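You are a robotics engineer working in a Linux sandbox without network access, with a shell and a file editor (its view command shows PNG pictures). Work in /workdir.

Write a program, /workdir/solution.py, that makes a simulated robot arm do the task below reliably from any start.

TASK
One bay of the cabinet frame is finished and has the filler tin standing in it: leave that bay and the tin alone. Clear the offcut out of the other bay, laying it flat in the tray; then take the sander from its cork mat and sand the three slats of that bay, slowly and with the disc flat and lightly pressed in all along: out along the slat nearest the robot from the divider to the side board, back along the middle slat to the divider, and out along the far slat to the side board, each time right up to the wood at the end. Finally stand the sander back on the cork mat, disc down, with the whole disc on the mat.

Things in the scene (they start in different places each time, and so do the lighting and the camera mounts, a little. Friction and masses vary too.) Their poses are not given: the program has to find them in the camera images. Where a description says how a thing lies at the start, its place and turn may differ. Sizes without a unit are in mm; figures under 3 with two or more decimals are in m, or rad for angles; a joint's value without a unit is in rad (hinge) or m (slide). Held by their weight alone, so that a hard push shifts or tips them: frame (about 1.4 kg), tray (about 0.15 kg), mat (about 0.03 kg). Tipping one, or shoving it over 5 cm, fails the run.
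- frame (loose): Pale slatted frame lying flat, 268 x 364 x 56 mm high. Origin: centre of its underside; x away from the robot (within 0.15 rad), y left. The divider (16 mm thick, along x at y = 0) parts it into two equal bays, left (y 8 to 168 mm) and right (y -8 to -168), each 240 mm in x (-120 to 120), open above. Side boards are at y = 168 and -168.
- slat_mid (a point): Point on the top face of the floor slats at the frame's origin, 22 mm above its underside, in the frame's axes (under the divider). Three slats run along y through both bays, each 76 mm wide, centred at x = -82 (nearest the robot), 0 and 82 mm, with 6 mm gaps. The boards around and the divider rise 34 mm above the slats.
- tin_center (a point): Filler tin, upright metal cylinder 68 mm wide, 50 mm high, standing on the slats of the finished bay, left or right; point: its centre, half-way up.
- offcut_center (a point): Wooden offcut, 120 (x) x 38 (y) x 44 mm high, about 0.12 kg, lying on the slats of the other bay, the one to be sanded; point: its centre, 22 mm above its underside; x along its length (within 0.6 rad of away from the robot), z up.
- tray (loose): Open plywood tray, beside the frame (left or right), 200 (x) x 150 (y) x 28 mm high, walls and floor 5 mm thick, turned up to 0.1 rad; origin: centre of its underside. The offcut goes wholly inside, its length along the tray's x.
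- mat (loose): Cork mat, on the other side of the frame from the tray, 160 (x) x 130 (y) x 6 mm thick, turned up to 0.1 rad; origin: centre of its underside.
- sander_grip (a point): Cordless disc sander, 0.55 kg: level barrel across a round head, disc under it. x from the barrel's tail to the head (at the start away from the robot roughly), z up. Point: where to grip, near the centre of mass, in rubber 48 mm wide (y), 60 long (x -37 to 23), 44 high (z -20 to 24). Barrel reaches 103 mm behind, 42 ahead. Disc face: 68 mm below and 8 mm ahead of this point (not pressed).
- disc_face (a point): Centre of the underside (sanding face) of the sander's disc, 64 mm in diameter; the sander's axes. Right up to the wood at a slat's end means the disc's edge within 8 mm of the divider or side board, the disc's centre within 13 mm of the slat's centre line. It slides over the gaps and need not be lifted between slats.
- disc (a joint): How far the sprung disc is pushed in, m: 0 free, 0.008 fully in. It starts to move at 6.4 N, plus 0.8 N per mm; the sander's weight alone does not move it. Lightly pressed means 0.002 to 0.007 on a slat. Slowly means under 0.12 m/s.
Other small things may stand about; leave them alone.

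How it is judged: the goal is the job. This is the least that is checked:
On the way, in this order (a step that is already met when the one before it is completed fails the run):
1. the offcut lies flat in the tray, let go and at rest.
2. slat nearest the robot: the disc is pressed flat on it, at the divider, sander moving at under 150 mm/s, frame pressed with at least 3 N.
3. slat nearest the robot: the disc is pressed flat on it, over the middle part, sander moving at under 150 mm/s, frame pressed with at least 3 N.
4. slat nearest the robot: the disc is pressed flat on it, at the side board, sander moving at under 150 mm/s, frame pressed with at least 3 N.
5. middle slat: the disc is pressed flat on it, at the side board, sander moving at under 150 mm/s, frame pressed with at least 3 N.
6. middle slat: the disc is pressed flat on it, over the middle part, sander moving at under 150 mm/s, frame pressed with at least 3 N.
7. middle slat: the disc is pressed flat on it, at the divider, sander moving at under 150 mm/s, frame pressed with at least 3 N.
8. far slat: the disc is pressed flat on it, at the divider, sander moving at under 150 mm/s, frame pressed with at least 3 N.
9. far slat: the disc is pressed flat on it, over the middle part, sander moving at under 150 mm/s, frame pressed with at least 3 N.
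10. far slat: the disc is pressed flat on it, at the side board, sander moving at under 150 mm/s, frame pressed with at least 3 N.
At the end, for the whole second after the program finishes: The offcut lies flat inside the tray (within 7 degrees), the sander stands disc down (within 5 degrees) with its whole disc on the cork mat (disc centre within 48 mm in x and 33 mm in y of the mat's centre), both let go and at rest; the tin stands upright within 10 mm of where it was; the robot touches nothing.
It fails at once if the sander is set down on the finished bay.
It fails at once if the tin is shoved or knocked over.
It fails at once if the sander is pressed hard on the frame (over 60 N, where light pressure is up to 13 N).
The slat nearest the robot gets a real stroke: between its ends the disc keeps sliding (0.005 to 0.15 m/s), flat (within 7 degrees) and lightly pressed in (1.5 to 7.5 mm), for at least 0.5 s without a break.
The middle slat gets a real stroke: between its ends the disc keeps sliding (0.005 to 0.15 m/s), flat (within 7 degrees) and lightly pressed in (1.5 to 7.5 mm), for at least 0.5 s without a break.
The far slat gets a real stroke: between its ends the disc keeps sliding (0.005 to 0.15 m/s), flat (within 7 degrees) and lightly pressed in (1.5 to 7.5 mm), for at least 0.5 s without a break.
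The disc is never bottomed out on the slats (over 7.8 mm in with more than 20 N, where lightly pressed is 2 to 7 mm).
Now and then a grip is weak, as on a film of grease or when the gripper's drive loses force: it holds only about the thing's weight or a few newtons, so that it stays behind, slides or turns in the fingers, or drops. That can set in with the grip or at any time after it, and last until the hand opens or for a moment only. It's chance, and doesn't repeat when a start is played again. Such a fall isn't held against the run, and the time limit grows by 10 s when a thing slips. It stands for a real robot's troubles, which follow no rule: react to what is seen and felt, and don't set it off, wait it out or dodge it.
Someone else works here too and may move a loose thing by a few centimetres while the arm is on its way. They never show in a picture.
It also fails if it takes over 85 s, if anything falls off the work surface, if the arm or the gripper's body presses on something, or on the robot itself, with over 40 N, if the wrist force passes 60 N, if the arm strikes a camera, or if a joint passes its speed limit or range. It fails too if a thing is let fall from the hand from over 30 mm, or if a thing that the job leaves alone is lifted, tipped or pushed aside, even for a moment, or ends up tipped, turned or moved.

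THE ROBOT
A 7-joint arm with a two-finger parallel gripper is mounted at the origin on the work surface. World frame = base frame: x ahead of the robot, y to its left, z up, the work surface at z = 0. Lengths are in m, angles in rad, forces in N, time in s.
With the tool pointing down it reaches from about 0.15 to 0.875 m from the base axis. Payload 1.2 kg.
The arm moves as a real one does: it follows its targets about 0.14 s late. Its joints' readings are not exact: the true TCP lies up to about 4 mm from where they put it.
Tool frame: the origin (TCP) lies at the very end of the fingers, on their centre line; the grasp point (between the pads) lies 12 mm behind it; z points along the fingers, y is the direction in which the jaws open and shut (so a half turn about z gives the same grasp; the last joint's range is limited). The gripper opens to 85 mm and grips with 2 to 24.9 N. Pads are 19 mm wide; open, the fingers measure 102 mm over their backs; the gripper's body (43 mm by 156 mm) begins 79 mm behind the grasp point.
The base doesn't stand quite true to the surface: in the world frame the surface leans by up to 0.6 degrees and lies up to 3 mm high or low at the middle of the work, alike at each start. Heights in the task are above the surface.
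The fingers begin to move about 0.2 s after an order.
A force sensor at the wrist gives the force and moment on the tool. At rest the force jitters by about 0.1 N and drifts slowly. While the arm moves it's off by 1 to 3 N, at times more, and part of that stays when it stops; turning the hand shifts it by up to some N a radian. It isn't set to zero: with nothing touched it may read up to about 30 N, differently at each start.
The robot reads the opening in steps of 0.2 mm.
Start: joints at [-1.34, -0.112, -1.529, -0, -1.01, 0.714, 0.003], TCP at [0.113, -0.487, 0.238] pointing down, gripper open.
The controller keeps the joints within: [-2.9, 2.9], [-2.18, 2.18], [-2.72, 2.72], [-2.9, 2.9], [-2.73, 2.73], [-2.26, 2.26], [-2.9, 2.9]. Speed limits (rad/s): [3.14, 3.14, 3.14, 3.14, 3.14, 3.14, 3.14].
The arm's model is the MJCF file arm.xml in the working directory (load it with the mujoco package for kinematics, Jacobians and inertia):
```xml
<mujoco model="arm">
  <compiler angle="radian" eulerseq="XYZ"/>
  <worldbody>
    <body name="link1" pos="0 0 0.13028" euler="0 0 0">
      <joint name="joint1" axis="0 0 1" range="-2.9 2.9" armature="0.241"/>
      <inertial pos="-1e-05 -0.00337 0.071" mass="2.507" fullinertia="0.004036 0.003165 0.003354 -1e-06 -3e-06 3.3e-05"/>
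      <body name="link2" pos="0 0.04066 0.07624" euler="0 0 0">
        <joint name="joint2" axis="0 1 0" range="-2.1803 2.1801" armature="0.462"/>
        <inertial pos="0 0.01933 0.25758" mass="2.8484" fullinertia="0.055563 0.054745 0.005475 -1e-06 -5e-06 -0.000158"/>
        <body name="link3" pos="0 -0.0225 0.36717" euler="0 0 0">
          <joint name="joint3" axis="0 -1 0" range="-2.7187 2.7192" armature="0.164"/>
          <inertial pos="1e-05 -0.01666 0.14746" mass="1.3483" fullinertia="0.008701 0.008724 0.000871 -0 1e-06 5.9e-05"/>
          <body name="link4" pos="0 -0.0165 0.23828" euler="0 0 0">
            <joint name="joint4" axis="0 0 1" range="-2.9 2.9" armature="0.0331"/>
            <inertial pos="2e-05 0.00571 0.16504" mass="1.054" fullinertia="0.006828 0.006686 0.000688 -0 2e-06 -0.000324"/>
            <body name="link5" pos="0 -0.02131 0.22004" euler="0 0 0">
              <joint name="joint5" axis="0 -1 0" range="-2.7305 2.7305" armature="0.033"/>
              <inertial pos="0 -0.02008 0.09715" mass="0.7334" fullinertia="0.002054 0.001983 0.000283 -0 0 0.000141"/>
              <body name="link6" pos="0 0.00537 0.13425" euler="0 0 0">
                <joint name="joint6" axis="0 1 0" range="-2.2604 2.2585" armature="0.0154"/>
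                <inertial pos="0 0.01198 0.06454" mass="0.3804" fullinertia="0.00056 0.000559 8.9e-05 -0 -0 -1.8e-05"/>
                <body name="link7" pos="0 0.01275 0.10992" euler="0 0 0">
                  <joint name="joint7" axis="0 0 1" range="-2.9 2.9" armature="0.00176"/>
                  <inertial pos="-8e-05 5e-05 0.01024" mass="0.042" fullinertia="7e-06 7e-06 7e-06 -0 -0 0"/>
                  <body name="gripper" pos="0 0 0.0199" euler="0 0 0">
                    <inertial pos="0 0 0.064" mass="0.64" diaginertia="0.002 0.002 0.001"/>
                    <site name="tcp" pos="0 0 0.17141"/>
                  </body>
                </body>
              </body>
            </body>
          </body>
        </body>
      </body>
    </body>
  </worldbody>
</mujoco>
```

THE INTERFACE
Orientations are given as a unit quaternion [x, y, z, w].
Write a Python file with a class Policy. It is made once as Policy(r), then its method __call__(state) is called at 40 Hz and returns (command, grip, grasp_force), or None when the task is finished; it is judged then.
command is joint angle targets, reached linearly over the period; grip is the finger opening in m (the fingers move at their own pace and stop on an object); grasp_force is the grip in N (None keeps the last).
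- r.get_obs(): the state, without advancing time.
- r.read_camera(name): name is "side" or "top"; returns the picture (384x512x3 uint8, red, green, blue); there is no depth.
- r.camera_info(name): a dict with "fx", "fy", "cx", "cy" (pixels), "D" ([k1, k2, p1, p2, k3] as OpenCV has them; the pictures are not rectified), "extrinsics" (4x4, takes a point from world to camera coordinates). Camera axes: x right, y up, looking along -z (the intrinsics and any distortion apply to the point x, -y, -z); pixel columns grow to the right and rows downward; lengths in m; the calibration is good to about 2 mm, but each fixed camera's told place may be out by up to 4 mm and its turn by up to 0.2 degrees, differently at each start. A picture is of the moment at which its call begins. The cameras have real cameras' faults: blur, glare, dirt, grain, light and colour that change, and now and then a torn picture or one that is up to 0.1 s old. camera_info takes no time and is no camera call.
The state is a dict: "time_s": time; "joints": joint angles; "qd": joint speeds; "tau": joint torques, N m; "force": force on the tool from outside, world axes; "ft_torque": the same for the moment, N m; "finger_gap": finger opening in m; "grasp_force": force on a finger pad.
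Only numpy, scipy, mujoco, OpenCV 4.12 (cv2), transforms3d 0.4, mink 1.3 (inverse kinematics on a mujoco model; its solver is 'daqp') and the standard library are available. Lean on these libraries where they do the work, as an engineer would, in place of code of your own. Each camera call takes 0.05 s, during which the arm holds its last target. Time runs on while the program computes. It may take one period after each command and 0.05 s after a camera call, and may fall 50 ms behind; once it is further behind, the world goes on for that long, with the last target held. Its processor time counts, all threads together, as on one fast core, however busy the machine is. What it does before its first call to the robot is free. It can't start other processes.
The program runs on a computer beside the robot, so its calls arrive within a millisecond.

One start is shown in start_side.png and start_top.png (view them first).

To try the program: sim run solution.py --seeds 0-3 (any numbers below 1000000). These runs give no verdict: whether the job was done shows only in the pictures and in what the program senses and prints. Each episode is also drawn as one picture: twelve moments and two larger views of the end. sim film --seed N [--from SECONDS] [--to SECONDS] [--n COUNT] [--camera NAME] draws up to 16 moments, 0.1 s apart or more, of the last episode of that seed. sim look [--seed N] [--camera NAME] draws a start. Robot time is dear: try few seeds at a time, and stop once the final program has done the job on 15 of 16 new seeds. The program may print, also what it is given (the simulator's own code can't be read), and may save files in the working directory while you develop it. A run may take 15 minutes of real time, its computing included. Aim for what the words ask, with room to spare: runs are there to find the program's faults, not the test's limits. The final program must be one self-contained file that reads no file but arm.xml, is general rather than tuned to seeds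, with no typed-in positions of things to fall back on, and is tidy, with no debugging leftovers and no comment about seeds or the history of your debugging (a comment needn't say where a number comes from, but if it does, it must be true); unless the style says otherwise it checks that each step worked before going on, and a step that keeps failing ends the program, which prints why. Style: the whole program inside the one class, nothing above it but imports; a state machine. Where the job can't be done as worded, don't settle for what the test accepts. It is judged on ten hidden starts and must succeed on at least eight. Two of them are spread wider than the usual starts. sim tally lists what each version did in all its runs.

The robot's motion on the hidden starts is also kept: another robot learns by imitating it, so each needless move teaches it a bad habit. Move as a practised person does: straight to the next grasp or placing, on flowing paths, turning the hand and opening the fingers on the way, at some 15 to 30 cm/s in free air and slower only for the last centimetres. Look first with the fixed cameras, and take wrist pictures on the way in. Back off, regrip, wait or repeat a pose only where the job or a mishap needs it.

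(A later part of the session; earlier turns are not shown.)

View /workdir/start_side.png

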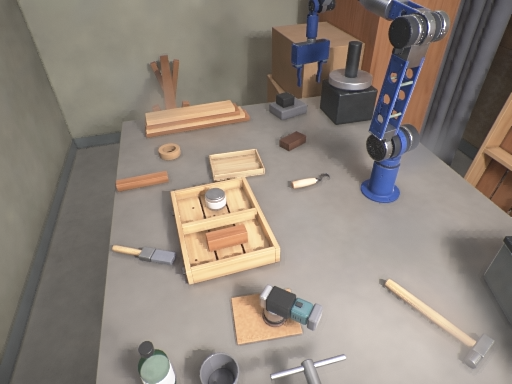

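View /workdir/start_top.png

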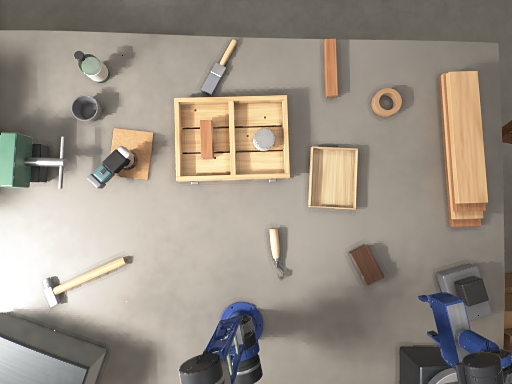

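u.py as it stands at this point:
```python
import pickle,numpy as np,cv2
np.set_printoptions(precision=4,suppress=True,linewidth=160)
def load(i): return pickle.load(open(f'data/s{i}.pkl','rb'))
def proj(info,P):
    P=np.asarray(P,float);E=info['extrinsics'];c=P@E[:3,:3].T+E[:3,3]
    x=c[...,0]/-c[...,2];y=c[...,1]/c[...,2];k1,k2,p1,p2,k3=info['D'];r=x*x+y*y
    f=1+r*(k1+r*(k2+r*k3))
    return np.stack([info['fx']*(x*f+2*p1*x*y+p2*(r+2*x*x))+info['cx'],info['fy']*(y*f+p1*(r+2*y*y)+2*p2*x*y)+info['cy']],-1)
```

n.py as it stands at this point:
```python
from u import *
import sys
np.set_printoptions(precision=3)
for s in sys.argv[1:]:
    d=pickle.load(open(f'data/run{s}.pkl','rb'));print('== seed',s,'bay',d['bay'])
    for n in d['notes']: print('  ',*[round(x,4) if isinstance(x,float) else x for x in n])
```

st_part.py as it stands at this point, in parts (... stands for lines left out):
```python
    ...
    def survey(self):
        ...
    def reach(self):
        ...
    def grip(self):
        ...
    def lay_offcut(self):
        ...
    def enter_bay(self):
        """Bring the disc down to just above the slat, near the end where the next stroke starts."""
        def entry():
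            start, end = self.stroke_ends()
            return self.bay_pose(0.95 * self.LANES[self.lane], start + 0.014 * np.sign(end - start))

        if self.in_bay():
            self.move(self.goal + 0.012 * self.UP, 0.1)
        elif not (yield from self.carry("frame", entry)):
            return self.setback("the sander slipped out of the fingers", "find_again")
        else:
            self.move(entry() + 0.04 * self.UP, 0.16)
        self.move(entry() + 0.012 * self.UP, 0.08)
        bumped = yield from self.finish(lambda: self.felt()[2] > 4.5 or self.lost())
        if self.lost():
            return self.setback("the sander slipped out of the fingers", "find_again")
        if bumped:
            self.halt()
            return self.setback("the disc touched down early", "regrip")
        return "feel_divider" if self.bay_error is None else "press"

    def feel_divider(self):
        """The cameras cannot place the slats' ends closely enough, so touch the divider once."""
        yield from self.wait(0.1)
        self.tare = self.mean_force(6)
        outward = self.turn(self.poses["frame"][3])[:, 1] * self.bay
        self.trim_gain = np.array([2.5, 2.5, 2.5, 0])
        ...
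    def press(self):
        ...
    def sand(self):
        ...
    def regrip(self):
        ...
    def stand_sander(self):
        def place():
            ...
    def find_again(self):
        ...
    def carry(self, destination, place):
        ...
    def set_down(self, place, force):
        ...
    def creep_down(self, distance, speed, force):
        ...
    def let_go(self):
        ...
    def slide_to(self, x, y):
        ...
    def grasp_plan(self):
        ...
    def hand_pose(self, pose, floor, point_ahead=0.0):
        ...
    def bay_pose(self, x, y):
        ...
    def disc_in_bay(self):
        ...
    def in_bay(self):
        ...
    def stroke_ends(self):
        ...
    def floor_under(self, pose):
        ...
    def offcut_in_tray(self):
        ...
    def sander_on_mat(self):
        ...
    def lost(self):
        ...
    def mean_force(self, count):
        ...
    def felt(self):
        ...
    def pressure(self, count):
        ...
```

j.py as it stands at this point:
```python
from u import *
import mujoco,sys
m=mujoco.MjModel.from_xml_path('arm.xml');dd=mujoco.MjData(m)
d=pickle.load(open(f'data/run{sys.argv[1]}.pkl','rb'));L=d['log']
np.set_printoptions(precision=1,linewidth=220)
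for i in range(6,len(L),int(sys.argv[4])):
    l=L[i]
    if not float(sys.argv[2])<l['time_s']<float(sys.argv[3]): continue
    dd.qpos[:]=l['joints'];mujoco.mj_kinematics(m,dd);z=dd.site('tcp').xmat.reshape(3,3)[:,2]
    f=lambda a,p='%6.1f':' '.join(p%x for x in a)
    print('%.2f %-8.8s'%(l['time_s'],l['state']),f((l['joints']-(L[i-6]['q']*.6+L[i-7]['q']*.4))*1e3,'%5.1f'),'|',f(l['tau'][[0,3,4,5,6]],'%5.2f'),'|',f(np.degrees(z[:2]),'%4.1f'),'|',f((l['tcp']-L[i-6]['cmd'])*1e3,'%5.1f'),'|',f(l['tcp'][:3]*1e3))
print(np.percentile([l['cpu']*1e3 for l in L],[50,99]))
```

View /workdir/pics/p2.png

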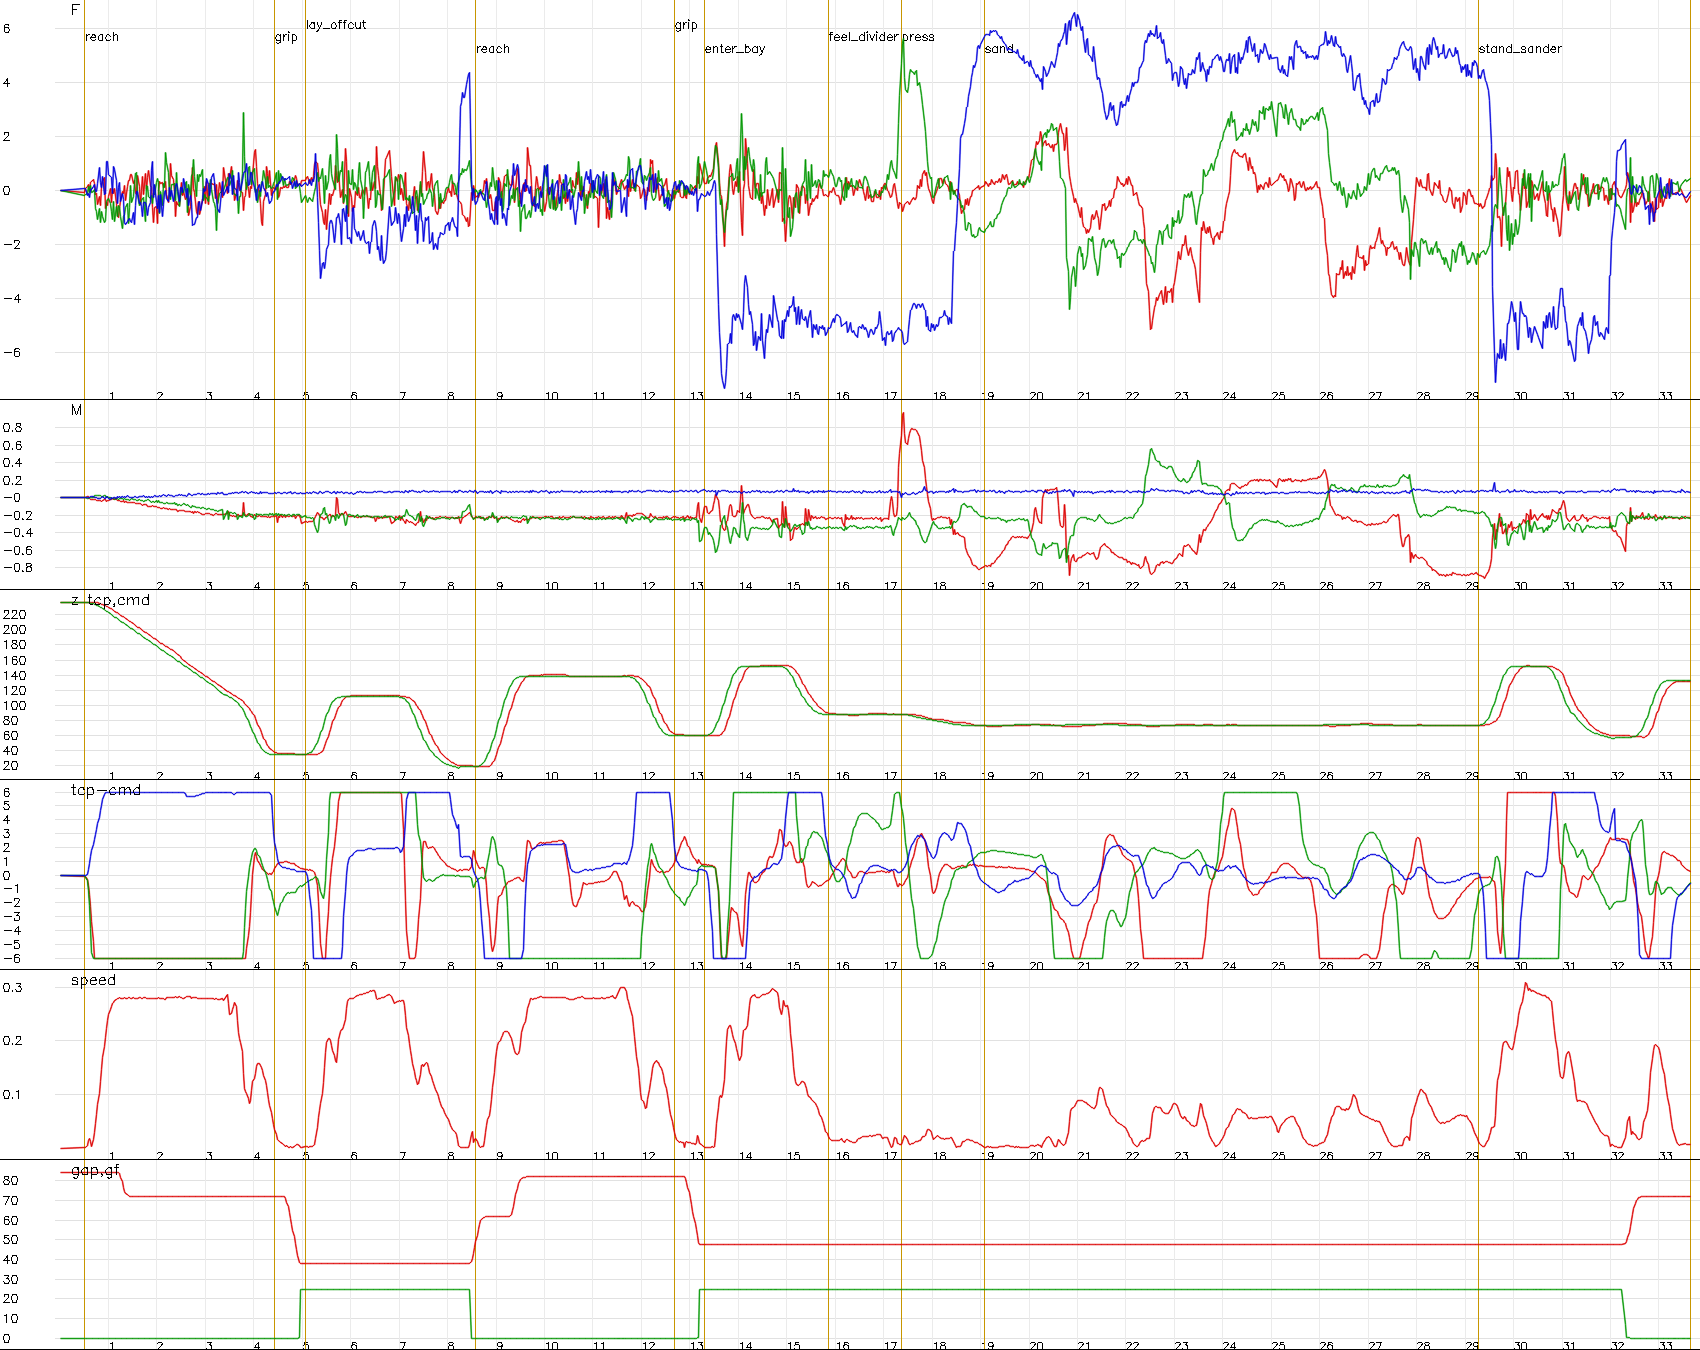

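```bash
cd /workdir; cat > id.py <<'E'
from u import *
import mujoco
m=mujoco.MjModel.from_xml_path('arm.xml');dd=mujoco.MjData(m)
np.set_printoptions(precision=2)
R=[]
for s in range(6):
    L=pickle.load(open(f'data/run{s}.pkl','rb'))['log'];A=lambda k:np.array([l[k] for l in L]);t=A('time_s')
    I=[i for i,l in enumerate(L) if l['state']=='sand' or l['state'][:2] in('s-','s0','to')]
    i0=[i for i,l in enumerate(L) if l['state']==('press' if s<2 else 'feel_divider')][0]
    F=A('force')-A('force')[i0:i0+15].mean(0);M=A('ft_torque')-A('ft_torque')[i0:i0+15].mean(0)
    q=A('joints');qc=A('q');qd=np.gradient(q,t,axis=0);T=[]
    for i in I:
        dd.qpos[:]=q[i];mujoco.mj_forward(m,dd);jp=np.zeros((3,7));jr=jp.copy();mujoco.mj_jacBody(m,dd,jp,jr,m.body('gripper').id);T.append(jp.T@F[i]+jr.T@M[i])
    I=np.array(I);qs=sum(qc[I-k] for k in range(3,10))/7
    R.append((q[I]-qs,qd[I],np.array(T)))
for j in range(7):
    X=[];Y=[];per=[]
    for k,(e,qd,T) in enumerate(R):
        ok=np.abs(qd[:,j])>.006;x=np.c_[np.sign(qd[ok,j]),qd[ok,j],T[ok,j],np.eye(6)[[k]*ok.sum()]];X.append(x);Y.append(e[ok,j]*1e3)
        per.append(np.linalg.lstsq(x[:,[0,2,3+k]],Y[-1],rcond=None)[0][0])
    X=np.vstack(X);Y=np.concatenate(Y);c=np.linalg.lstsq(X,Y,rcond=None)[0];print(j+1,len(Y),c,'rms',Y.std().round(2),(Y-X@c).std().round(2),np.array(per))
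E
python id.py; python j.py 2 15 21 4
cat > pv.py <<'E'
# show a run's own camera pictures with the arm mask and believed poses
from u import *
import sys,importlib.util
import solution
def policy(d):
    class R:
        def get_obs(s): return d['log'][0]
        def camera_info(s,c): return d['info'][c]
        def read_camera(s,c): return s.im
    v=solution.Policy(R());v.cams={c:v.build_camera(c) for c in d['P']}
    for c in v.cams: v.cams[c]['P']=d['P'][c]
    v.bay=d['bay'];return v
if __name__=='__main__':
  d=pickle.load(open(f'data/run{sys.argv[1]}.pkl','rb'));v=policy(d);T=[]
  t0,t1=map(float,sys.argv[2:4]) if len(sys.argv)>2 else (0,999)
  for obs,c,im,st,poses in d['pics'][6:]:
    if not t0<=obs['time_s']<=t1: continue
    v.sense(obs);v.r.im=im;v.poses=poses;v.photograph(c);k=3
    im=cv2.resize(cv2.remap(im,*v.cams[c]['maps'],1),None,fx=k,fy=k,interpolation=2)
    cv2.drawContours(im,cv2.findContours(cv2.resize((v.cams[c]['view'][...,3]<.5).astype(np.uint8),None,fx=k,fy=k),1,1)[0],-1,(255,255,0))
    for n,p in poses.items():
        for q in v.project(c,v.to_world(p,v.outline(c,n,p,3)[0])): cv2.circle(im,tuple(((q+.5)*k-.5).round().astype(int)),1,(255,0,0) if n in('frame','mat','tray') else (0,255,0),-1)
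    u,w=v.project(c,v.tcp[:3]*[1,1,.4])*k
    im=cv2.getRectSubPix(im,(390,390),(float(u),float(w)));cv2.putText(im,'%.1f %s'%(obs['time_s'],st),(3,18),0,.6,(255,0,255),2);T.append(im)
  T=T[:25];T+=[T[0]*0]*(-len(T)%5)
  cv2.imwrite(f'pics/pv{sys.argv[1]}.png',np.vstack([np.hstack(T[i:i+5]) for i in range(0,len(T),5)])[...,::-1])
E
python pv.py 3; python pv.py 4
```

View /workdir/pics/pv3.png

View /workdir/pics/pv4.png

```text
15.03 enter_ba  -0.5   2.6   3.7  -3.1  -1.2   0.6  -3.5 |  0.12 -0.15  1.87  0.02 -0.05 |  0.0 -0.2 |   1.4   1.3   0.7   3.7 |  472.4  184.3  152.4
15.13 enter_ba   1.7   3.4   2.9  -6.9   0.0   1.7  -3.6 |  0.61  0.36  2.22  0.05 -0.03 |  0.0 -0.4 |   1.2  -0.1   0.4   6.0 |  471.5  163.6  149.2
15.23 enter_ba   2.9   3.2   1.3  -5.1   2.3   2.2  -0.1 |  0.22  0.32  2.14 -0.19 -0.04 | -0.0 -0.3 |   0.8   0.3   0.3   3.5 |  470.7  154.1  141.1
15.33 enter_ba   1.8   2.4   0.3  -1.0   2.7  -0.8  -0.3 | -0.18  0.24  1.92  0.00 -0.04 |  0.1 -0.0 |   1.0   0.9   0.5   2.2 |  470.8  152.3  129.2
15.43 enter_ba   2.2  -0.8   0.0   3.2  -0.8  -0.3   5.5 | -0.84 -0.29  2.24  0.05 -0.09 | -0.0  0.2 |  -0.9   2.2   1.5  -3.7 |  468.9  153.5  117.9
15.53 enter_ba   4.0  -2.3   0.3   2.9  -0.2  -0.6   0.0 | -0.78 -0.50  1.97  0.13  0.01 |  0.1  0.2 |  -0.5   3.1   2.2   3.6 |  469.3  154.5  108.5
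15.63 enter_ba   4.9  -2.1   0.3   1.9  -0.8  -0.6  -1.0 | -0.83 -0.49  2.11  0.21 -0.01 |  0.1  0.1 |  -0.8   3.0   1.9   5.6 |  469.0  154.4  100.2
15.73 enter_ba   4.4  -1.6   0.7   1.2  -1.4  -0.7  -1.0 | -0.81 -0.51  2.10  0.31 -0.00 |  0.1  0.1 |  -0.7   2.6   1.5   5.2 |  469.1  153.9   93.9
15.83 enter_ba   2.8  -1.0   1.0   0.6  -1.7  -0.5  -1.0 | -0.72 -0.51  2.07  0.31  0.04 |  0.0  0.0 |  -0.4   1.6   1.2   3.7 |  469.3  152.9   90.2
15.93 feel_div   0.6  -0.6   0.9   0.4  -1.1  -0.3  -0.7 | -0.73 -0.51  2.04  0.30  0.07 |  0.0  0.0 |  -0.0   0.5   0.7   1.2 |  469.8  151.8   88.8
16.03 feel_div  -2.1  -0.3   0.5   0.2  -0.1  -0.3  -0.4 | -0.75 -0.49  2.02  0.30  0.01 |  0.0  0.0 |   0.6  -0.8   0.4  -1.7 |  470.4  150.6   88.4
16.13 feel_div  -5.0  -0.3   0.1   0.2   0.2  -0.2  -0.4 | -0.75 -0.47  2.02  0.32  0.00 |  0.0  0.0 |   0.9  -2.2   0.2  -4.6 |  470.7  149.1   88.2
16.23 feel_div  -4.3   0.9  -0.1  -0.4   0.1  -0.1  -1.9 | -0.80 -0.28  1.95  0.32 -0.05 | -0.0 -0.0 |   0.5  -1.8  -0.6  -2.3 |  470.1  148.5   87.4
16.33 feel_div  -2.2   2.9  -0.0  -0.2   0.2  -0.1  -0.8 | -0.80 -0.25  1.85  0.35 -0.05 | -0.1 -0.1 |  -0.3  -0.2  -1.6  -1.4 |  469.2  148.1   86.4
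16.43 feel_div  -1.0   2.9  -0.0  -0.3   0.7   0.0  -0.5 | -0.82 -0.17  1.44  0.30 -0.07 | -0.1 -0.1 |  -0.4   0.9  -1.4  -0.5 |  468.9  147.3   86.6
16.53 feel_div  -0.4   2.0  -0.0  -0.3   1.2  -0.0  -0.3 | -0.77 -0.15  1.31  0.28 -0.06 | -0.0 -0.0 |  -0.1   1.4  -0.5  -0.1 |  469.0  145.8   87.5
16.63 feel_div  -0.2   1.0  -0.2  -0.3   0.7   0.1  -0.3 | -0.79 -0.10  1.36  0.30 -0.01 | -0.0 -0.0 |  -0.2   1.4   0.2   0.2 |  468.7  143.8   88.2
16.73 feel_div  -0.1   0.4  -0.1  -0.3   0.5  -0.0  -0.3 | -0.72 -0.06  1.37  0.31 -0.04 |  0.0 -0.0 |  -0.1   1.2   0.6   0.3 |  468.6  141.7   88.6
16.83 feel_div  -0.2   0.1  -0.1  -0.3   0.3   0.0  -0.2 | -0.73  0.02  1.37  0.30  0.01 |  0.0 -0.0 |  -0.1   0.9   0.7   0.1 |  468.4  139.4   88.7
16.93 feel_div  -1.0  -0.1  -0.1  -0.2   0.2  -0.0  -0.2 | -0.70  0.04  1.39  0.32 -0.03 |  0.0 -0.0 |  -0.0   0.4   0.6  -0.7 |  468.3  136.9   88.6
17.03 feel_div  -0.9  -0.2  -0.2  -0.1   0.0   0.0  -1.2 | -0.76  0.01  1.40  0.32 -0.03 | -0.0 -0.0 |  -0.1   0.4   0.4   0.4 |  468.1  134.8   88.4
17.13 feel_div  -0.8  -0.2  -0.1   0.5   0.1  -0.2  -1.9 | -0.57 -0.26  1.43  0.33  0.01 |  0.0  0.0 |  -0.0   0.7   0.3   1.0 |  467.9  133.1   88.3
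17.23 feel_div   3.5  -0.2   0.1   0.6   0.2  -0.2   2.4 | -0.82 -0.38  1.37  0.40 -0.06 |  0.0  0.0 |  -0.4   2.8   0.4   1.0 |  467.3  133.3   88.4
17.33 feel_div   5.3  -0.2  -0.2   3.1   0.5  -0.3   2.4 | -2.32 -1.13  1.39  0.23 -0.01 | -0.0  0.2 |  -0.9   4.5   0.2   2.4 |  466.7  133.0   88.2
17.43 press      6.6   0.4   0.8   4.8   0.7  -0.4   4.7 | -2.95 -2.19  1.33  0.34 -0.09 |  0.0  0.3 |  -0.6   5.3   0.3   1.1 |  466.8  131.7   88.3
17.53 press      3.7  -0.8  -0.4   3.8   0.3  -0.2   2.5 | -2.69 -2.34  1.52  0.29 -0.09 | -0.0  0.2 |  -0.5   2.1   0.2   0.6 |  467.0  130.2   88.2
17.63 press      3.5  -0.4  -0.1   2.9   0.9  -0.4   2.3 | -1.76 -2.45  1.54  0.34  0.03 |  0.0  0.2 |   0.2   0.5   0.4   0.8 |  467.3  129.8   87.6
17.73 press      0.8  -0.2   0.5   1.3   1.3  -0.8   1.1 | -0.75 -2.22  1.39  0.44  0.00 |  0.1  0.1 |   1.4  -2.1   0.6  -0.6 |  467.5  129.6   86.4
17.83 press     -1.2  -0.2   0.3  -1.6   1.0  -0.9  -7.4 | -0.11 -1.41  1.38  0.55  0.16 |  0.2 -0.0 |   1.7  -4.3   0.5   6.5 |  466.9  129.8   84.9
17.93 press     -3.2   0.1  -0.2  -3.2  -1.1   0.1  -4.9 |  0.47 -0.75  1.77  0.50  0.04 | -0.0 -0.2 |   0.5  -5.7  -0.1   2.3 |  465.0  130.3   82.8
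18.03 press     -3.6  -0.2  -1.0  -3.5  -2.9   1.7  -2.9 |  0.82 -0.31  2.26  0.19  0.02 | -0.2 -0.3 |  -1.4  -5.4  -0.6  -0.0 |  463.0  130.9   81.1
18.13 press     -4.1  -1.7  -0.7  -3.2  -0.9   1.3  -1.7 |  0.84  0.02  1.98 -0.02 -0.02 | -0.0 -0.2 |  -0.2  -3.8   0.5  -1.8 |  464.2  132.5   81.0
18.23 press     -4.9  -2.9  -0.5  -2.1  -0.3   1.0  -1.2 |  0.77 -0.00  1.96 -0.03  0.02 |  0.1 -0.1 |   0.6  -2.3   1.2  -3.3 |  465.0  134.1   80.5
18.33 press     -5.3  -2.5  -0.5  -1.3  -0.3   0.8  -0.9 |  0.82  0.02  1.97 -0.06  0.06 |  0.1 -0.1 |   0.7  -1.2   1.0  -4.2 |  465.1  135.1   79.1
18.43 press     -4.1  -1.6  -0.1  -1.3  -0.0   1.0  -1.1 |  0.74  0.08  1.96 -0.11  0.02 |  0.0 -0.1 |   0.5  -0.1   0.8  -2.7 |  464.8  136.3   77.7
18.53 press     -2.7  -1.8   1.7  -2.8   1.0   4.4  -0.6 |  1.11  0.22  1.70 -0.16  0.02 |  0.0 -0.1 |   0.6   0.4   2.0  -1.6 |  464.9  136.8   77.7
18.63 press     -1.5  -2.1   2.9  -4.3   0.3   4.9   0.8 |  1.16  0.22  1.87 -0.53  0.05 |  0.1 -0.2 |   0.7   0.5   2.7  -1.4 |  465.0  136.9   77.2
18.73 press     -0.9  -1.8   2.5  -4.4   0.4   3.5   0.3 |  1.60  0.62  1.91 -0.54 -0.03 |  0.1 -0.2 |   0.7   0.7   2.0  -0.3 |  465.0  137.1   75.8
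18.83 press     -0.7  -1.5   2.4  -3.6   0.7   2.2  -0.2 |  1.69  0.87  1.75 -0.56 -0.02 |  0.2 -0.2 |   0.7   1.1   1.0   0.3 |  465.1  137.4   74.4
18.93 press     -0.3  -1.4   2.4  -2.6   0.7   1.1  -0.1 |  1.43  0.96  1.62 -0.49 -0.03 |  0.2 -0.1 |   0.7   1.5   0.2   0.4 |  465.1  137.8   73.4
19.08 sand       0.2  -0.7   1.9  -2.1   1.7   0.5  -0.3 |  0.85  0.92  1.39 -0.39 -0.03 |  0.2 -0.0 |   0.6   1.6  -0.6   1.0 |  464.9  138.0   72.5
19.18 sand       0.9   0.2   2.5  -2.0   1.9   0.2  -0.2 |  0.31  0.88  1.32 -0.40 -0.03 |  0.3 -0.0 |   0.6   1.7  -0.8   1.5 |  464.9  138.0   72.4
19.28 sand       1.8   1.2   2.8  -1.7   2.6   0.0   0.0 | -0.04  0.81  1.00 -0.33 -0.05 |  0.3 -0.0 |   0.6   1.8  -0.9   2.1 |  465.0  138.1   72.3
19.38 sand       2.2   2.3   2.8  -1.3   3.7  -0.1   0.4 | -0.12  0.71  0.71 -0.32 -0.09 |  0.3  0.0 |   0.6   1.7  -1.0   2.1 |  465.0  138.0   72.3
19.48 sand       2.6   2.7   2.8  -0.6   4.1  -0.5   0.5 | -0.34  0.52  0.59 -0.25 -0.05 |  0.3  0.0 |   0.5   1.7  -0.9   2.3 |  464.9  138.0   72.6
19.58 sand       3.0   2.9   2.8  -0.1   4.5  -1.1   0.8 | -0.45  0.33  0.55 -0.18 -0.06 |  0.3  0.1 |   0.6   1.6  -0.6   2.2 |  464.9  138.0   73.0
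19.68 sand       3.3   3.0   2.6   0.6   4.6  -2.0   1.0 | -0.66  0.24  0.58 -0.15 -0.02 |  0.3  0.1 |   0.5   1.6  -0.4   2.2 |  464.8  137.9   73.3
19.78 sand       3.5   3.1   2.5   1.4   4.5  -3.3   0.9 | -0.62  0.21  0.62 -0.18 -0.03 |  0.4  0.2 |   0.5   1.5  -0.4   2.3 |  464.8  137.8   73.4
19.88 sand       3.6   3.1   2.4   2.2   4.4  -4.3   0.9 | -0.66  0.21  0.62 -0.16 -0.06 |  0.4  0.3 |   0.4   1.5  -0.3   2.3 |  464.8  137.8   73.5
19.98 sand       3.5   3.0   2.2   3.3   4.1  -5.8   0.5 | -0.63 -0.06  0.53  0.20 -0.04 |  0.4  0.3 |   0.4   1.4  -0.2   2.3 |  464.7  137.7   73.6
20.08 sand       2.7   2.2   1.9   5.1   4.3  -5.8  -0.3 | -0.71 -0.37  0.16  0.59  0.01 |  0.5  0.4 |   0.2   1.3   0.1   2.1 |  464.6  137.6   74.0
20.18 sand       4.8   1.3   1.6   3.7   5.1  -5.0  -0.2 | -0.81 -0.40 -0.15  0.86 -0.03 |  0.5  0.4 |   0.0   1.3   0.5   4.3 |  464.4  137.7   74.4
20.28 sand       6.6   0.7   1.1   2.8   6.5  -3.4  -0.2 | -1.15 -0.51 -0.11  0.86 -0.02 |  0.5  0.3 |  -0.3   1.4   0.6   6.3 |  464.1  137.7   74.5
20.38 sand       5.0   0.3   0.8   3.0   5.2  -2.3   6.6 | -1.27 -1.02 -0.14  0.89 -0.05 |  0.4  0.3 |  -1.0   0.1   0.3  -2.2 |  463.4  136.4   74.1
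20.48 sand       3.9   0.1   0.8   2.3   2.9  -1.2   5.1 | -1.41 -1.02 -0.07  0.84 -0.05 |  0.2  0.2 |  -1.8  -1.5   0.1  -1.7 |  462.5  134.9   73.8
20.58 sand       2.5  -1.4  -0.4   1.2   2.2  -0.7   4.0 |  0.46 -0.93 -0.10  0.85  0.03 |  0.2  0.1 |  -2.1  -2.9  -0.1  -1.8 |  462.4  134.7   73.6
20.68 sand      -1.5  -2.1  -3.1  -2.0   1.1  -0.4   0.6 |  0.80 -0.20  0.17  0.75  0.08 |  0.1 -0.1 |  -2.4  -6.2  -1.3  -1.7 |  462.4  135.0   72.4
20.78 sand      -7.2  -2.8  -3.8  -8.4  -5.0  -0.1  -3.8 |  0.83  0.56  0.28  0.71  0.02 | -0.2 -0.5 |  -2.9 -11.4  -1.7  -1.7 |  462.4  135.4   72.0
20.88 sand      -9.7  -2.9  -4.8 -10.2  -7.5   5.5  -0.6 |  2.49  0.80  0.64  0.18  0.04 | -0.6 -0.8 |  -4.6 -12.7  -1.9  -7.0 |  461.3  140.1   71.8
20.98 sand     -10.6  -2.8  -5.5 -10.2  -9.3   9.4   3.5 |  2.32  0.75  1.00 -0.08  0.06 | -1.0 -0.9 |  -5.6 -10.9  -1.9 -12.0 |  460.9  147.8   72.0
[ 0.  13.1]
Traceback (most recent call last):
  File "/workdir/id.py", line 8, in <module>
    I=[i for i,l in enumerate(L) if l['state']=='sand' or l['state'][:2] in('s-','s0','to')]
                                                          ~~~~~~~~~~^^^^
TypeError: 'NoneType' object is not subscriptable
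```

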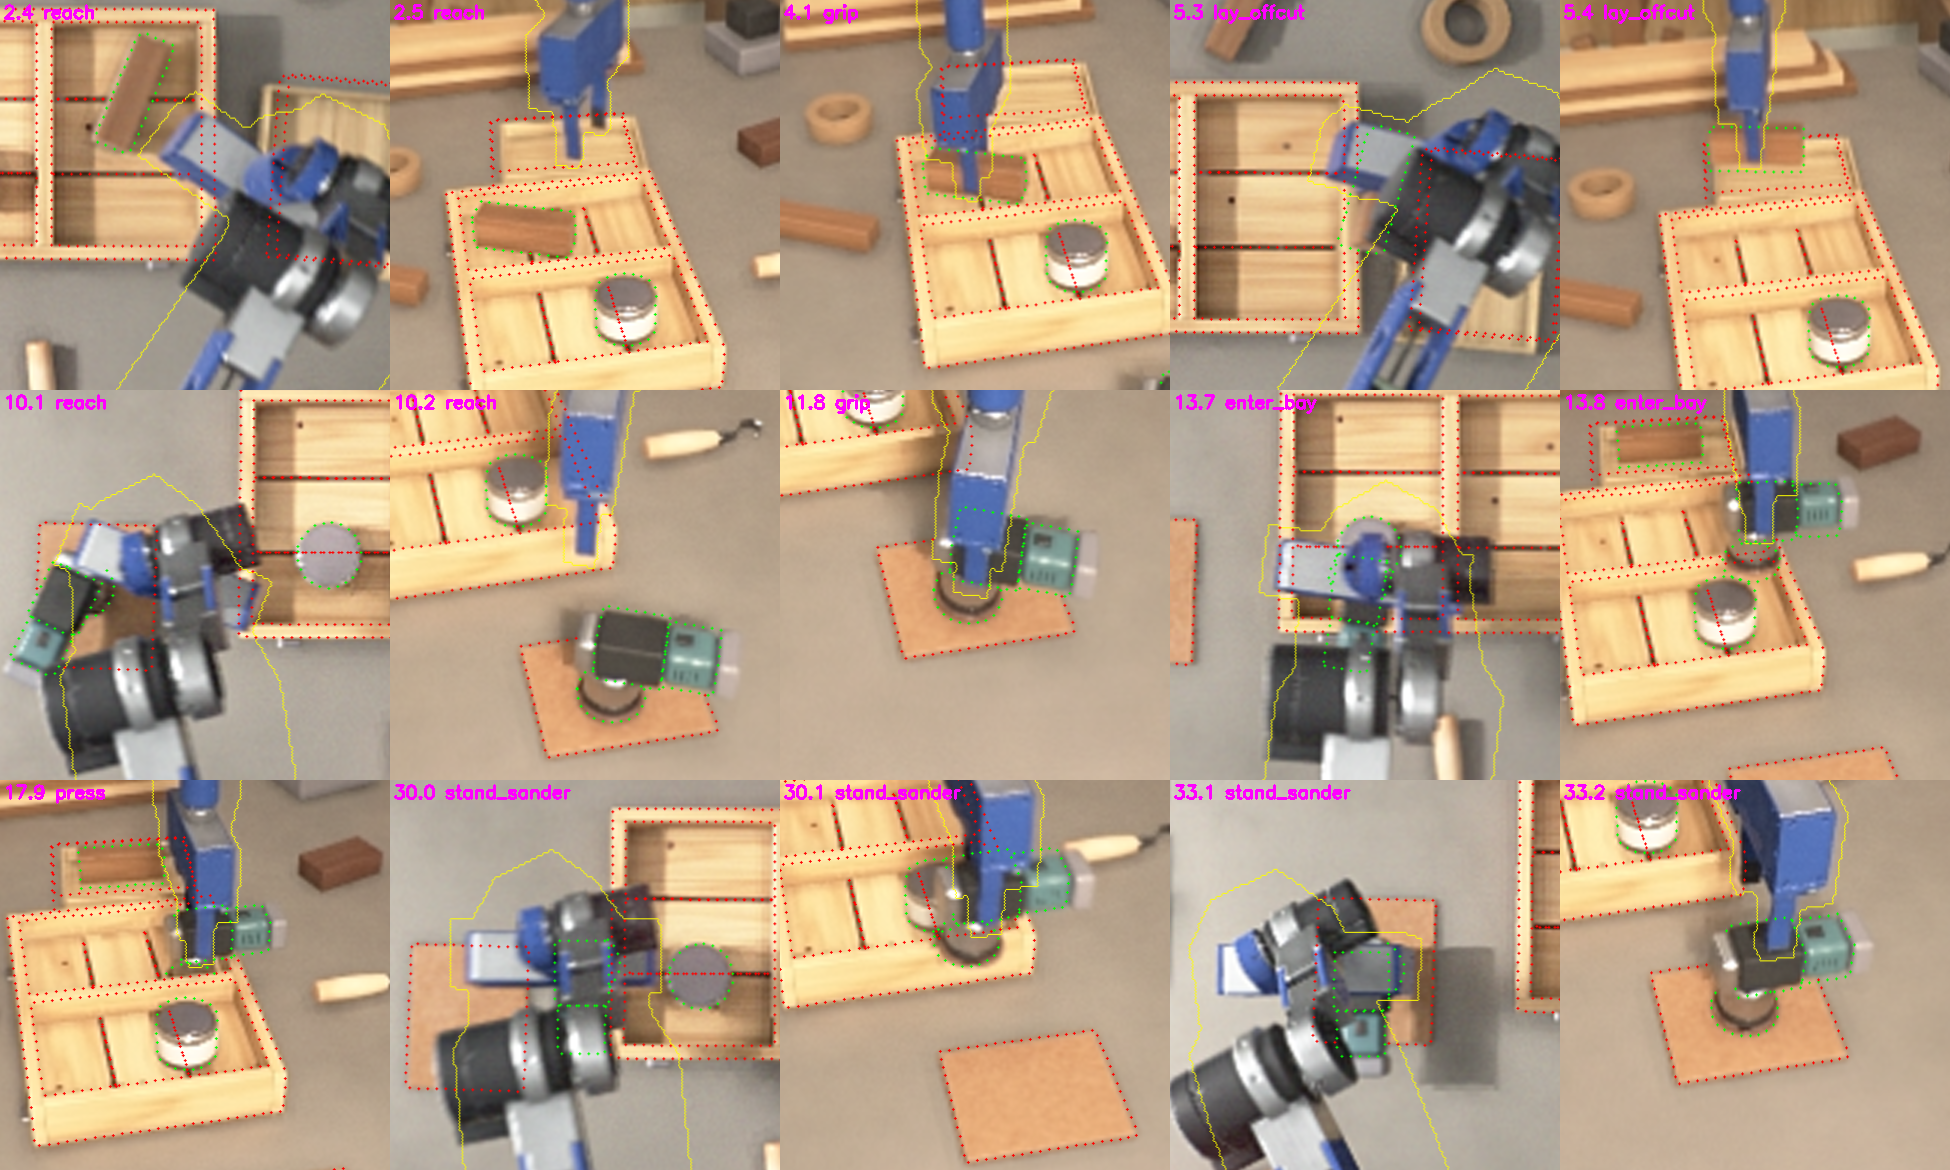

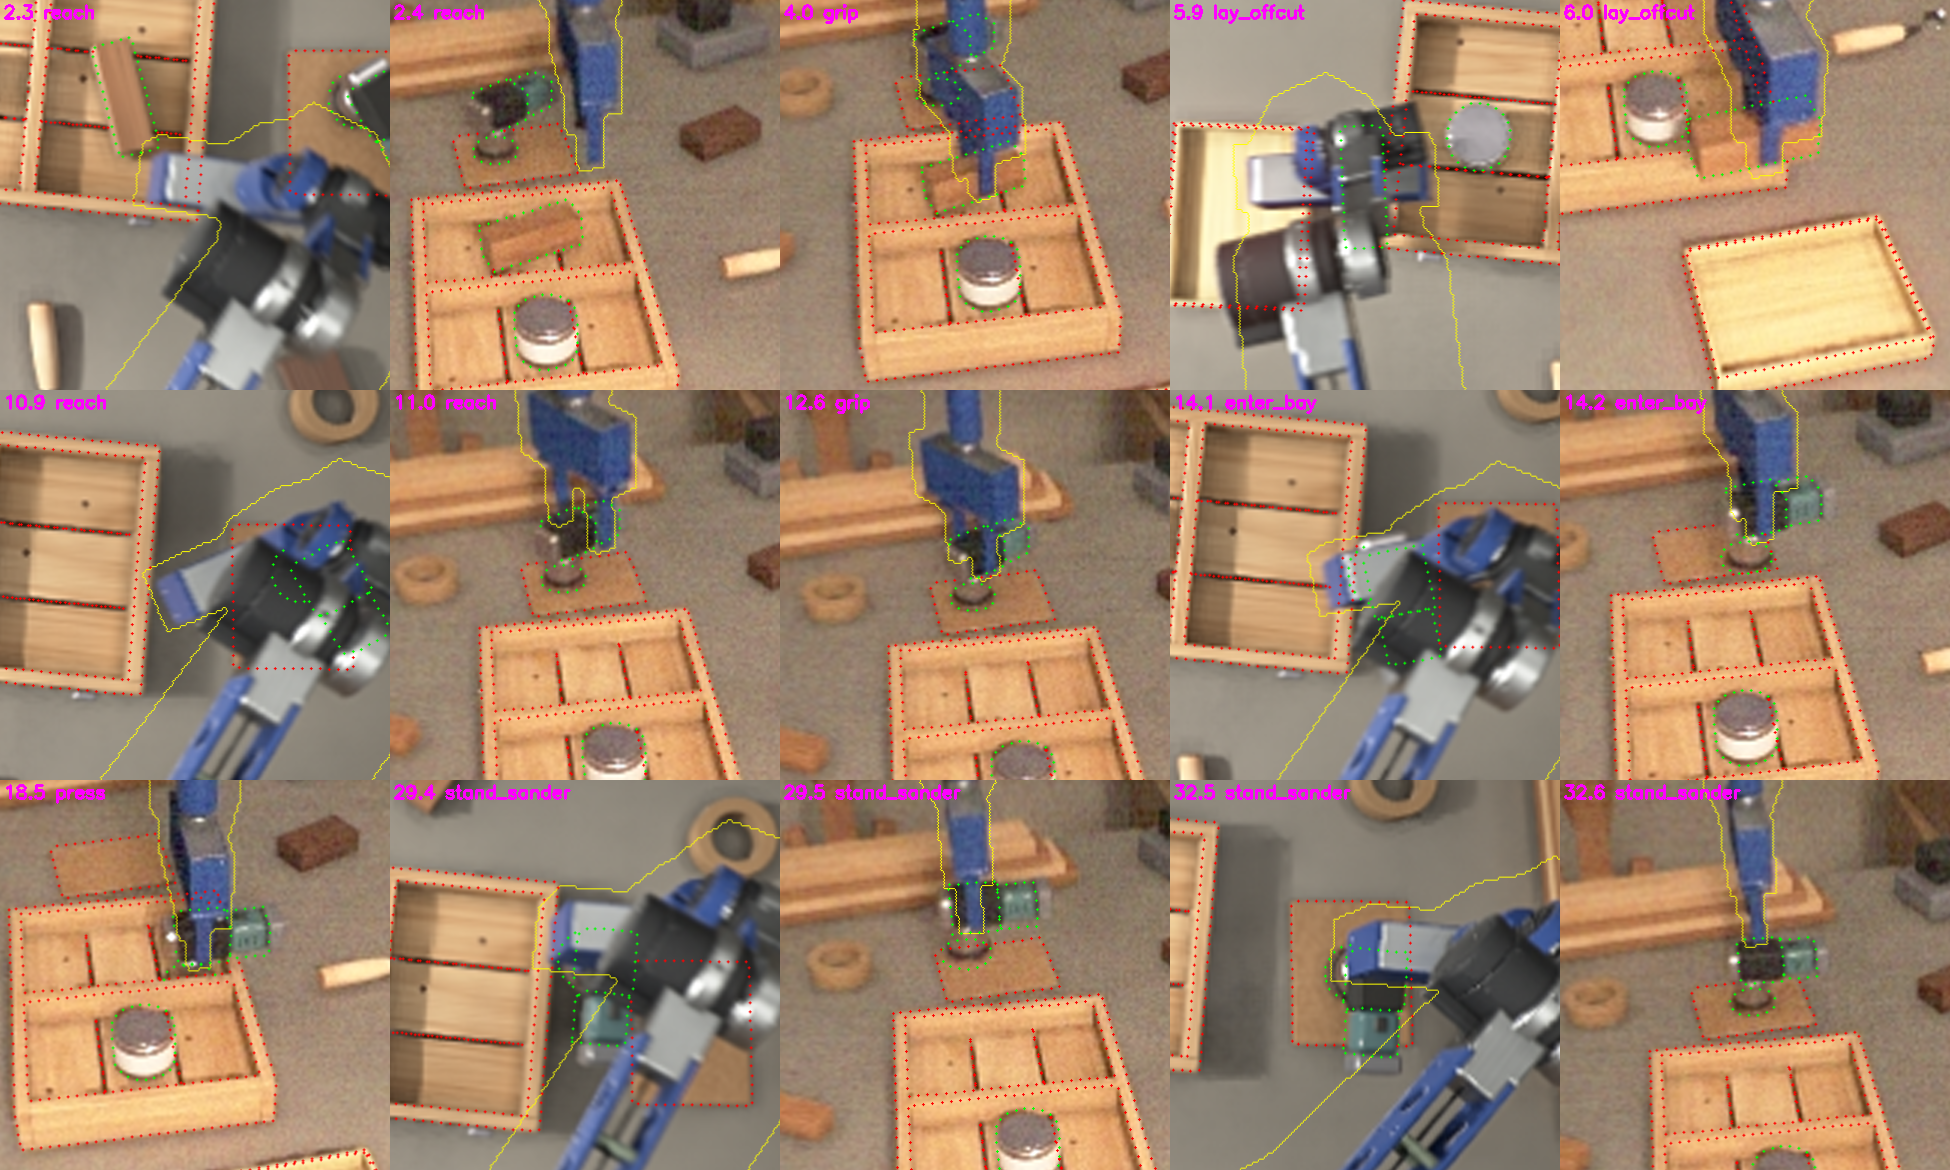

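```bash
cd /workdir; sed -i "s/l\['state'\]\[:2\]/str(l['state'])[:2]/" id.py; python id.py
cat > w.py <<'E'
from pv import *
np.set_printoptions(precision=2)
for s in sys.argv[1:]:
    d=pickle.load(open(f'data/run{s}.pkl','rb'));v=policy(d);L=d['log'];print('seed',s)
    for obs,c,im,st,poses in d['pics'][6:]:
        if c=='top':
            v.sense(obs);v.r.im=im;v.poses=poses;v.photograph(c);print('  ',round(obs['time_s'],1),*[(v.refine(n,poses[n],[c])[0]-poses[n])[[0,1,3]]*1e3 for n in('frame',)],end=';')
    print()
    i=[i for i,l in enumerate(L) if l['state']=='press'][0]
    for l in L[i-14:i+22:2]: print('   %.2f'%l['time_s'],l['force']-L[i-20]['force'],l['ft_torque']-L[i-20]['ft_torque'],l['tcp'][:3]*1e3,l['cmd'][:2]*1e3)
E
python w.py 2 3 4
```

```text
1 2093 [ -1.2  -20.6    1.36   4.66   0.49  -0.96   1.45   0.93  -0.16] rms 5.55 3.24 [-1.04 -2.08 -3.17 -4.12 -3.17 -2.22]
2 2188 [ -1.05 -10.77   0.52   3.88   4.27   3.02   2.76   3.16   3.74] rms 2.15 1.29 [-2.2  -2.55 -1.36 -1.81 -1.37 -0.86]
3 2135 [ -1.51 -26.62  -0.69   3.67   4.05   4.01   4.33   4.21   5.08] rms 3.59 2.04 [-3.07 -3.24 -2.35 -2.38 -2.23 -1.66]
4 637 [-0.14 17.65  3.93 -0.4  -3.11  0.74  0.64  0.59  1.06] rms 4.73 2.75 [-0.69 -0.91  0.3   1.09  0.21  0.79]
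5 1361 [-0.78 47.1   3.1   0.28  1.1  -2.   -1.84 -2.44 -1.57] rms 3.5 2.56 [-0.71 -0.57  0.37 -0.33  0.57  0.34]
6 828 [ 0.35 16.12  5.43 -4.33 -3.66 -1.14 -1.45 -0.88 -1.38] rms 4.33 3.06 [-0.82 -0.78  0.78  0.36  1.17  1.22]
7 2173 [ -0.35  -0.22 113.99   5.13  -3.41  -1.1   -1.34   0.79   0.28] rms 4.45 2.61 [-1.73 -0.99  0.52  0.24 -0.35 -0.87]
seed 2
   3.3 [0. 0. 0.];   6.7 [0. 0. 0.];   11.5 [0. 0. 0.];   14.6 [0. 0. 0.];   30.4 [ 0.6 -3.6  7.5];   33.5 [ 0.6 -2.4  7.5];
   17.01 [ 0.52  0.31 -0.33] [-0.01 -0.01  0.  ] [468.14 135.3   88.48] [467.89 131.96]
   17.06 [ 0.39  0.38 -0.17] [-0.01  0.    0.01] [468.01 134.37  88.42] [467.8  130.97]
   17.11 [ 0.21  0.51 -0.22] [-0.02 -0.01  0.  ] [467.91 133.4   88.33] [467.7  129.97]
   17.16 [ 0.01  1.25 -0.06] [ 0.25 -0.02 -0.  ] [467.92 133.12  88.37] [467.6  128.98]
   17.21 [ 0.45  0.86 -0.41] [ 0.06 -0.1   0.  ] [467.76 133.19  88.43] [467.51 127.98]
   17.26 [ 0.04  0.55 -0.07] [0.03 0.02 0.  ] [466.83 133.32  88.3 ] [467.41 126.99]
   17.31 [-0.43  2.62  0.04] [ 0.58  0.1  -0.  ] [466.47 133.11  88.19] [467.31 125.99]
   17.36 [-0.25  4.81 -0.06] [ 0.94  0.07 -0.06] [466.74 132.87  88.23] [467.5  127.99]
   17.41 [-0.41  5.75 -0.52] [ 1.21  0.1  -0.03] [466.76 132.29  88.33] [467.43 128.18]
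   17.46 [-0.23  3.88 -0.57] [ 0.86  0.1  -0.01] [466.79 131.15  88.23] [467.2  128.79]
   17.51 [-0.19  3.98 -0.04] [ 0.91  0.14 -0.02] [466.93 130.38  88.22] [466.81 129.83]
   17.56 [-0.21  4.6   0.67] [ 1.    0.13 -0.03] [467.03 130.08  88.11] [466.35 131.04]
   17.61 [-0.01  4.49  0.94] [ 1.    0.1  -0.01] [467.21 129.87  87.8 ] [465.89 132.27]
   17.66 [-0.07  4.54  0.87] [ 1.01  0.07 -0.03] [467.38 129.66  87.36] [465.43 133.49]
   17.71 [0.43 4.02 0.9 ] [ 0.98  0.01 -0.02] [467.55 129.55  86.8 ] [464.97 134.7 ]
   17.76 [0.66 3.9  0.79] [ 0.85 -0.09 -0.01] [467.54 129.63  86.12] [464.6  135.67]
   17.81 [0.84 3.3  0.94] [ 0.65 -0.15  0.  ] [467.24 129.74  85.34] [464.4 136.2]
   17.86 [0.8  2.29 0.65] [ 0.45 -0.18  0.02] [466.67 129.94  84.41] [464.35 136.34]
seed 3
   2.4 [0. 0. 3.];   5.3 [0.6 0.  3. ];   10.1 [0.6 0.  4.5];   13.7 [0.6 0.  3. ];   30.0 [ 0.   2.4 -7.5];   33.1 [ 0.   2.1 -3. ];
   15.98 [-0.05 -0.39  0.19] [0.02 0.01 0.  ] [ 448.23 -142.61   88.51] [ 448.2  -139.43]
   16.03 [-0.6  -0.11 -0.28] [ 0.01  0.01 -0.01] [ 448.2  -141.66   88.45] [ 448.18 -138.43]
   16.08 [-0.5   0.19 -0.72] [ 0.01  0.01 -0.  ] [ 448.19 -140.71   88.44] [ 448.16 -137.43]
   16.13 [-0.54  0.    0.1 ] [-0.16  0.02 -0.  ] [ 448.14 -139.86   88.34] [ 448.15 -136.43]
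   16.18 [-0.42 -1.01  0.15] [-0.16  0.03  0.  ] [ 448.05 -139.75   88.39] [ 448.13 -135.43]
   16.23 [-0.12 -0.92  0.52] [-0.17 -0.01 -0.01] [ 447.99 -139.62   88.45] [ 448.11 -134.43]
   16.28 [-0.33 -1.84  0.45] [-0.46 -0.02 -0.  ] [ 447.97 -139.42   88.46] [ 448.1  -133.43]
   16.33 [-0.51 -4.05  0.17] [-0.98  0.05 -0.01] [ 448.08 -139.21   88.55] [ 448.13 -135.44]
   16.38 [-0.65 -5.08 -0.13] [-1.21  0.07 -0.01] [ 448.11 -138.87   88.64] [ 448.03 -135.62]
   16.43 [-1.01 -3.58  0.7 ] [-0.9   0.04 -0.02] [ 448.09 -138.05   88.53] [ 447.74 -136.18]
   16.48 [-0.75 -3.91  0.96] [-0.94  0.08 -0.01] [ 448.05 -137.63   88.45] [ 447.23 -137.14]
   16.53 [-0.89 -4.55  1.52] [-1.07  0.08 -0.02] [ 448.12 -137.59   88.41] [ 446.64 -138.27]
   16.58 [-0.92 -4.93  1.55] [-1.2   0.06 -0.03] [ 448.07 -137.52   88.16] [ 446.04 -139.4 ]
   16.63 [-0.66 -4.4   1.63] [-1.06 -0.02 -0.03] [ 448.01 -137.32   87.66] [ 445.45 -140.54]
   16.68 [-0.07 -3.85  1.1 ] [-0.92 -0.11 -0.04] [ 447.85 -137.1    86.97] [ 444.89 -141.6 ]
   16.73 [ 0.37 -3.5   0.67] [-0.82 -0.18 -0.05] [ 447.43 -137.14   86.04] [ 444.49 -142.34]
   16.78 [ 0.43 -2.64  0.35] [-0.68 -0.19 -0.04] [ 446.63 -137.32   84.98] [ 444.32 -142.67]
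   16.83 [ 0.43 -1.57 -0.2 ] [-0.51 -0.14 -0.04] [ 445.34 -137.45   83.78] [ 444.3  -142.71]
seed 4
   2.3 [0. 0. 0.];   5.9 [0. 0. 0.];   10.9 [0. 0. 0.];   14.1 [ 0.   0.6 -4.5];   29.4 [  0.6   2.4 -10.5];   32.5 [  0.6   2.4 -10.5];
   16.33 [ 0.43 -0.53 -0.14] [-0.01 -0.01 -0.02] [ 457.54 -125.88   88.63] [ 457.71 -122.75]
   16.38 [ 0.27 -0.39 -0.11] [-0.01 -0.01 -0.02] [ 457.55 -124.95   88.59] [ 457.79 -121.76]
   16.43 [ 0.32 -0.23  0.29] [ 0.   -0.02 -0.01] [ 457.57 -124.05   88.58] [ 457.87 -120.76]
   16.48 [0.39 0.09 0.9 ] [-0.14 -0.   -0.02] [ 457.61 -123.16   88.56] [ 457.95 -119.76]
   16.53 [ 0.53 -0.97  0.23] [-0.14  0.02 -0.05] [ 457.49 -123.03   88.53] [ 458.03 -118.77]
   16.58 [ 0.93 -1.09  0.08] [-0.17 -0.02 -0.03] [ 457.46 -122.9    88.5 ] [ 458.11 -117.77]
   16.63 [ 0.79 -2.02  0.41] [-0.47  0.02 -0.03] [ 457.5  -122.7    88.55] [ 458.19 -116.77]
   16.68 [ 0.31 -4.28  0.74] [-0.98  0.13 -0.04] [ 457.54 -122.5    88.67] [ 458.02 -118.77]
   16.73 [-0.06 -4.77  0.41] [-1.11  0.15 -0.05] [ 457.55 -122.07   88.68] [ 457.91 -118.94]
   16.78 [ 0.16 -3.81  0.92] [-0.83  0.08 -0.05] [ 457.68 -121.17   88.59] [ 457.56 -119.47]
   16.83 [ 0.04 -4.07  1.2 ] [-0.89  0.12 -0.05] [ 457.7  -120.76   88.47] [ 456.96 -120.38]
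   16.88 [-0.18 -4.46  1.37] [-0.98  0.11 -0.05] [ 457.63 -120.64   88.34] [ 456.26 -121.44]
   16.93 [ 0.22 -4.85  1.67] [-1.04  0.09 -0.06] [ 457.68 -120.5    88.02] [ 455.56 -122.51]
   16.98 [ 0.27 -4.41  1.63] [-0.94  0.03 -0.08] [ 457.63 -120.13   87.47] [ 454.85 -123.58]
   17.03 [ 1.22 -3.67  1.34] [-0.84 -0.07 -0.07] [ 457.39 -119.91   86.71] [ 454.2  -124.57]
   17.08 [ 1.23 -2.85  0.85] [-0.68 -0.13 -0.06] [ 456.92 -119.98   85.88] [ 453.74 -125.27]
   17.13 [ 0.83 -2.47  0.62] [-0.51 -0.12 -0.05] [ 455.93 -120.05   84.81] [ 453.54 -125.57]
   17.18 [ 0.62 -1.2   0.42] [-0.3  -0.06 -0.04] [ 454.56 -120.1    83.64] [ 453.51 -125.61]
```

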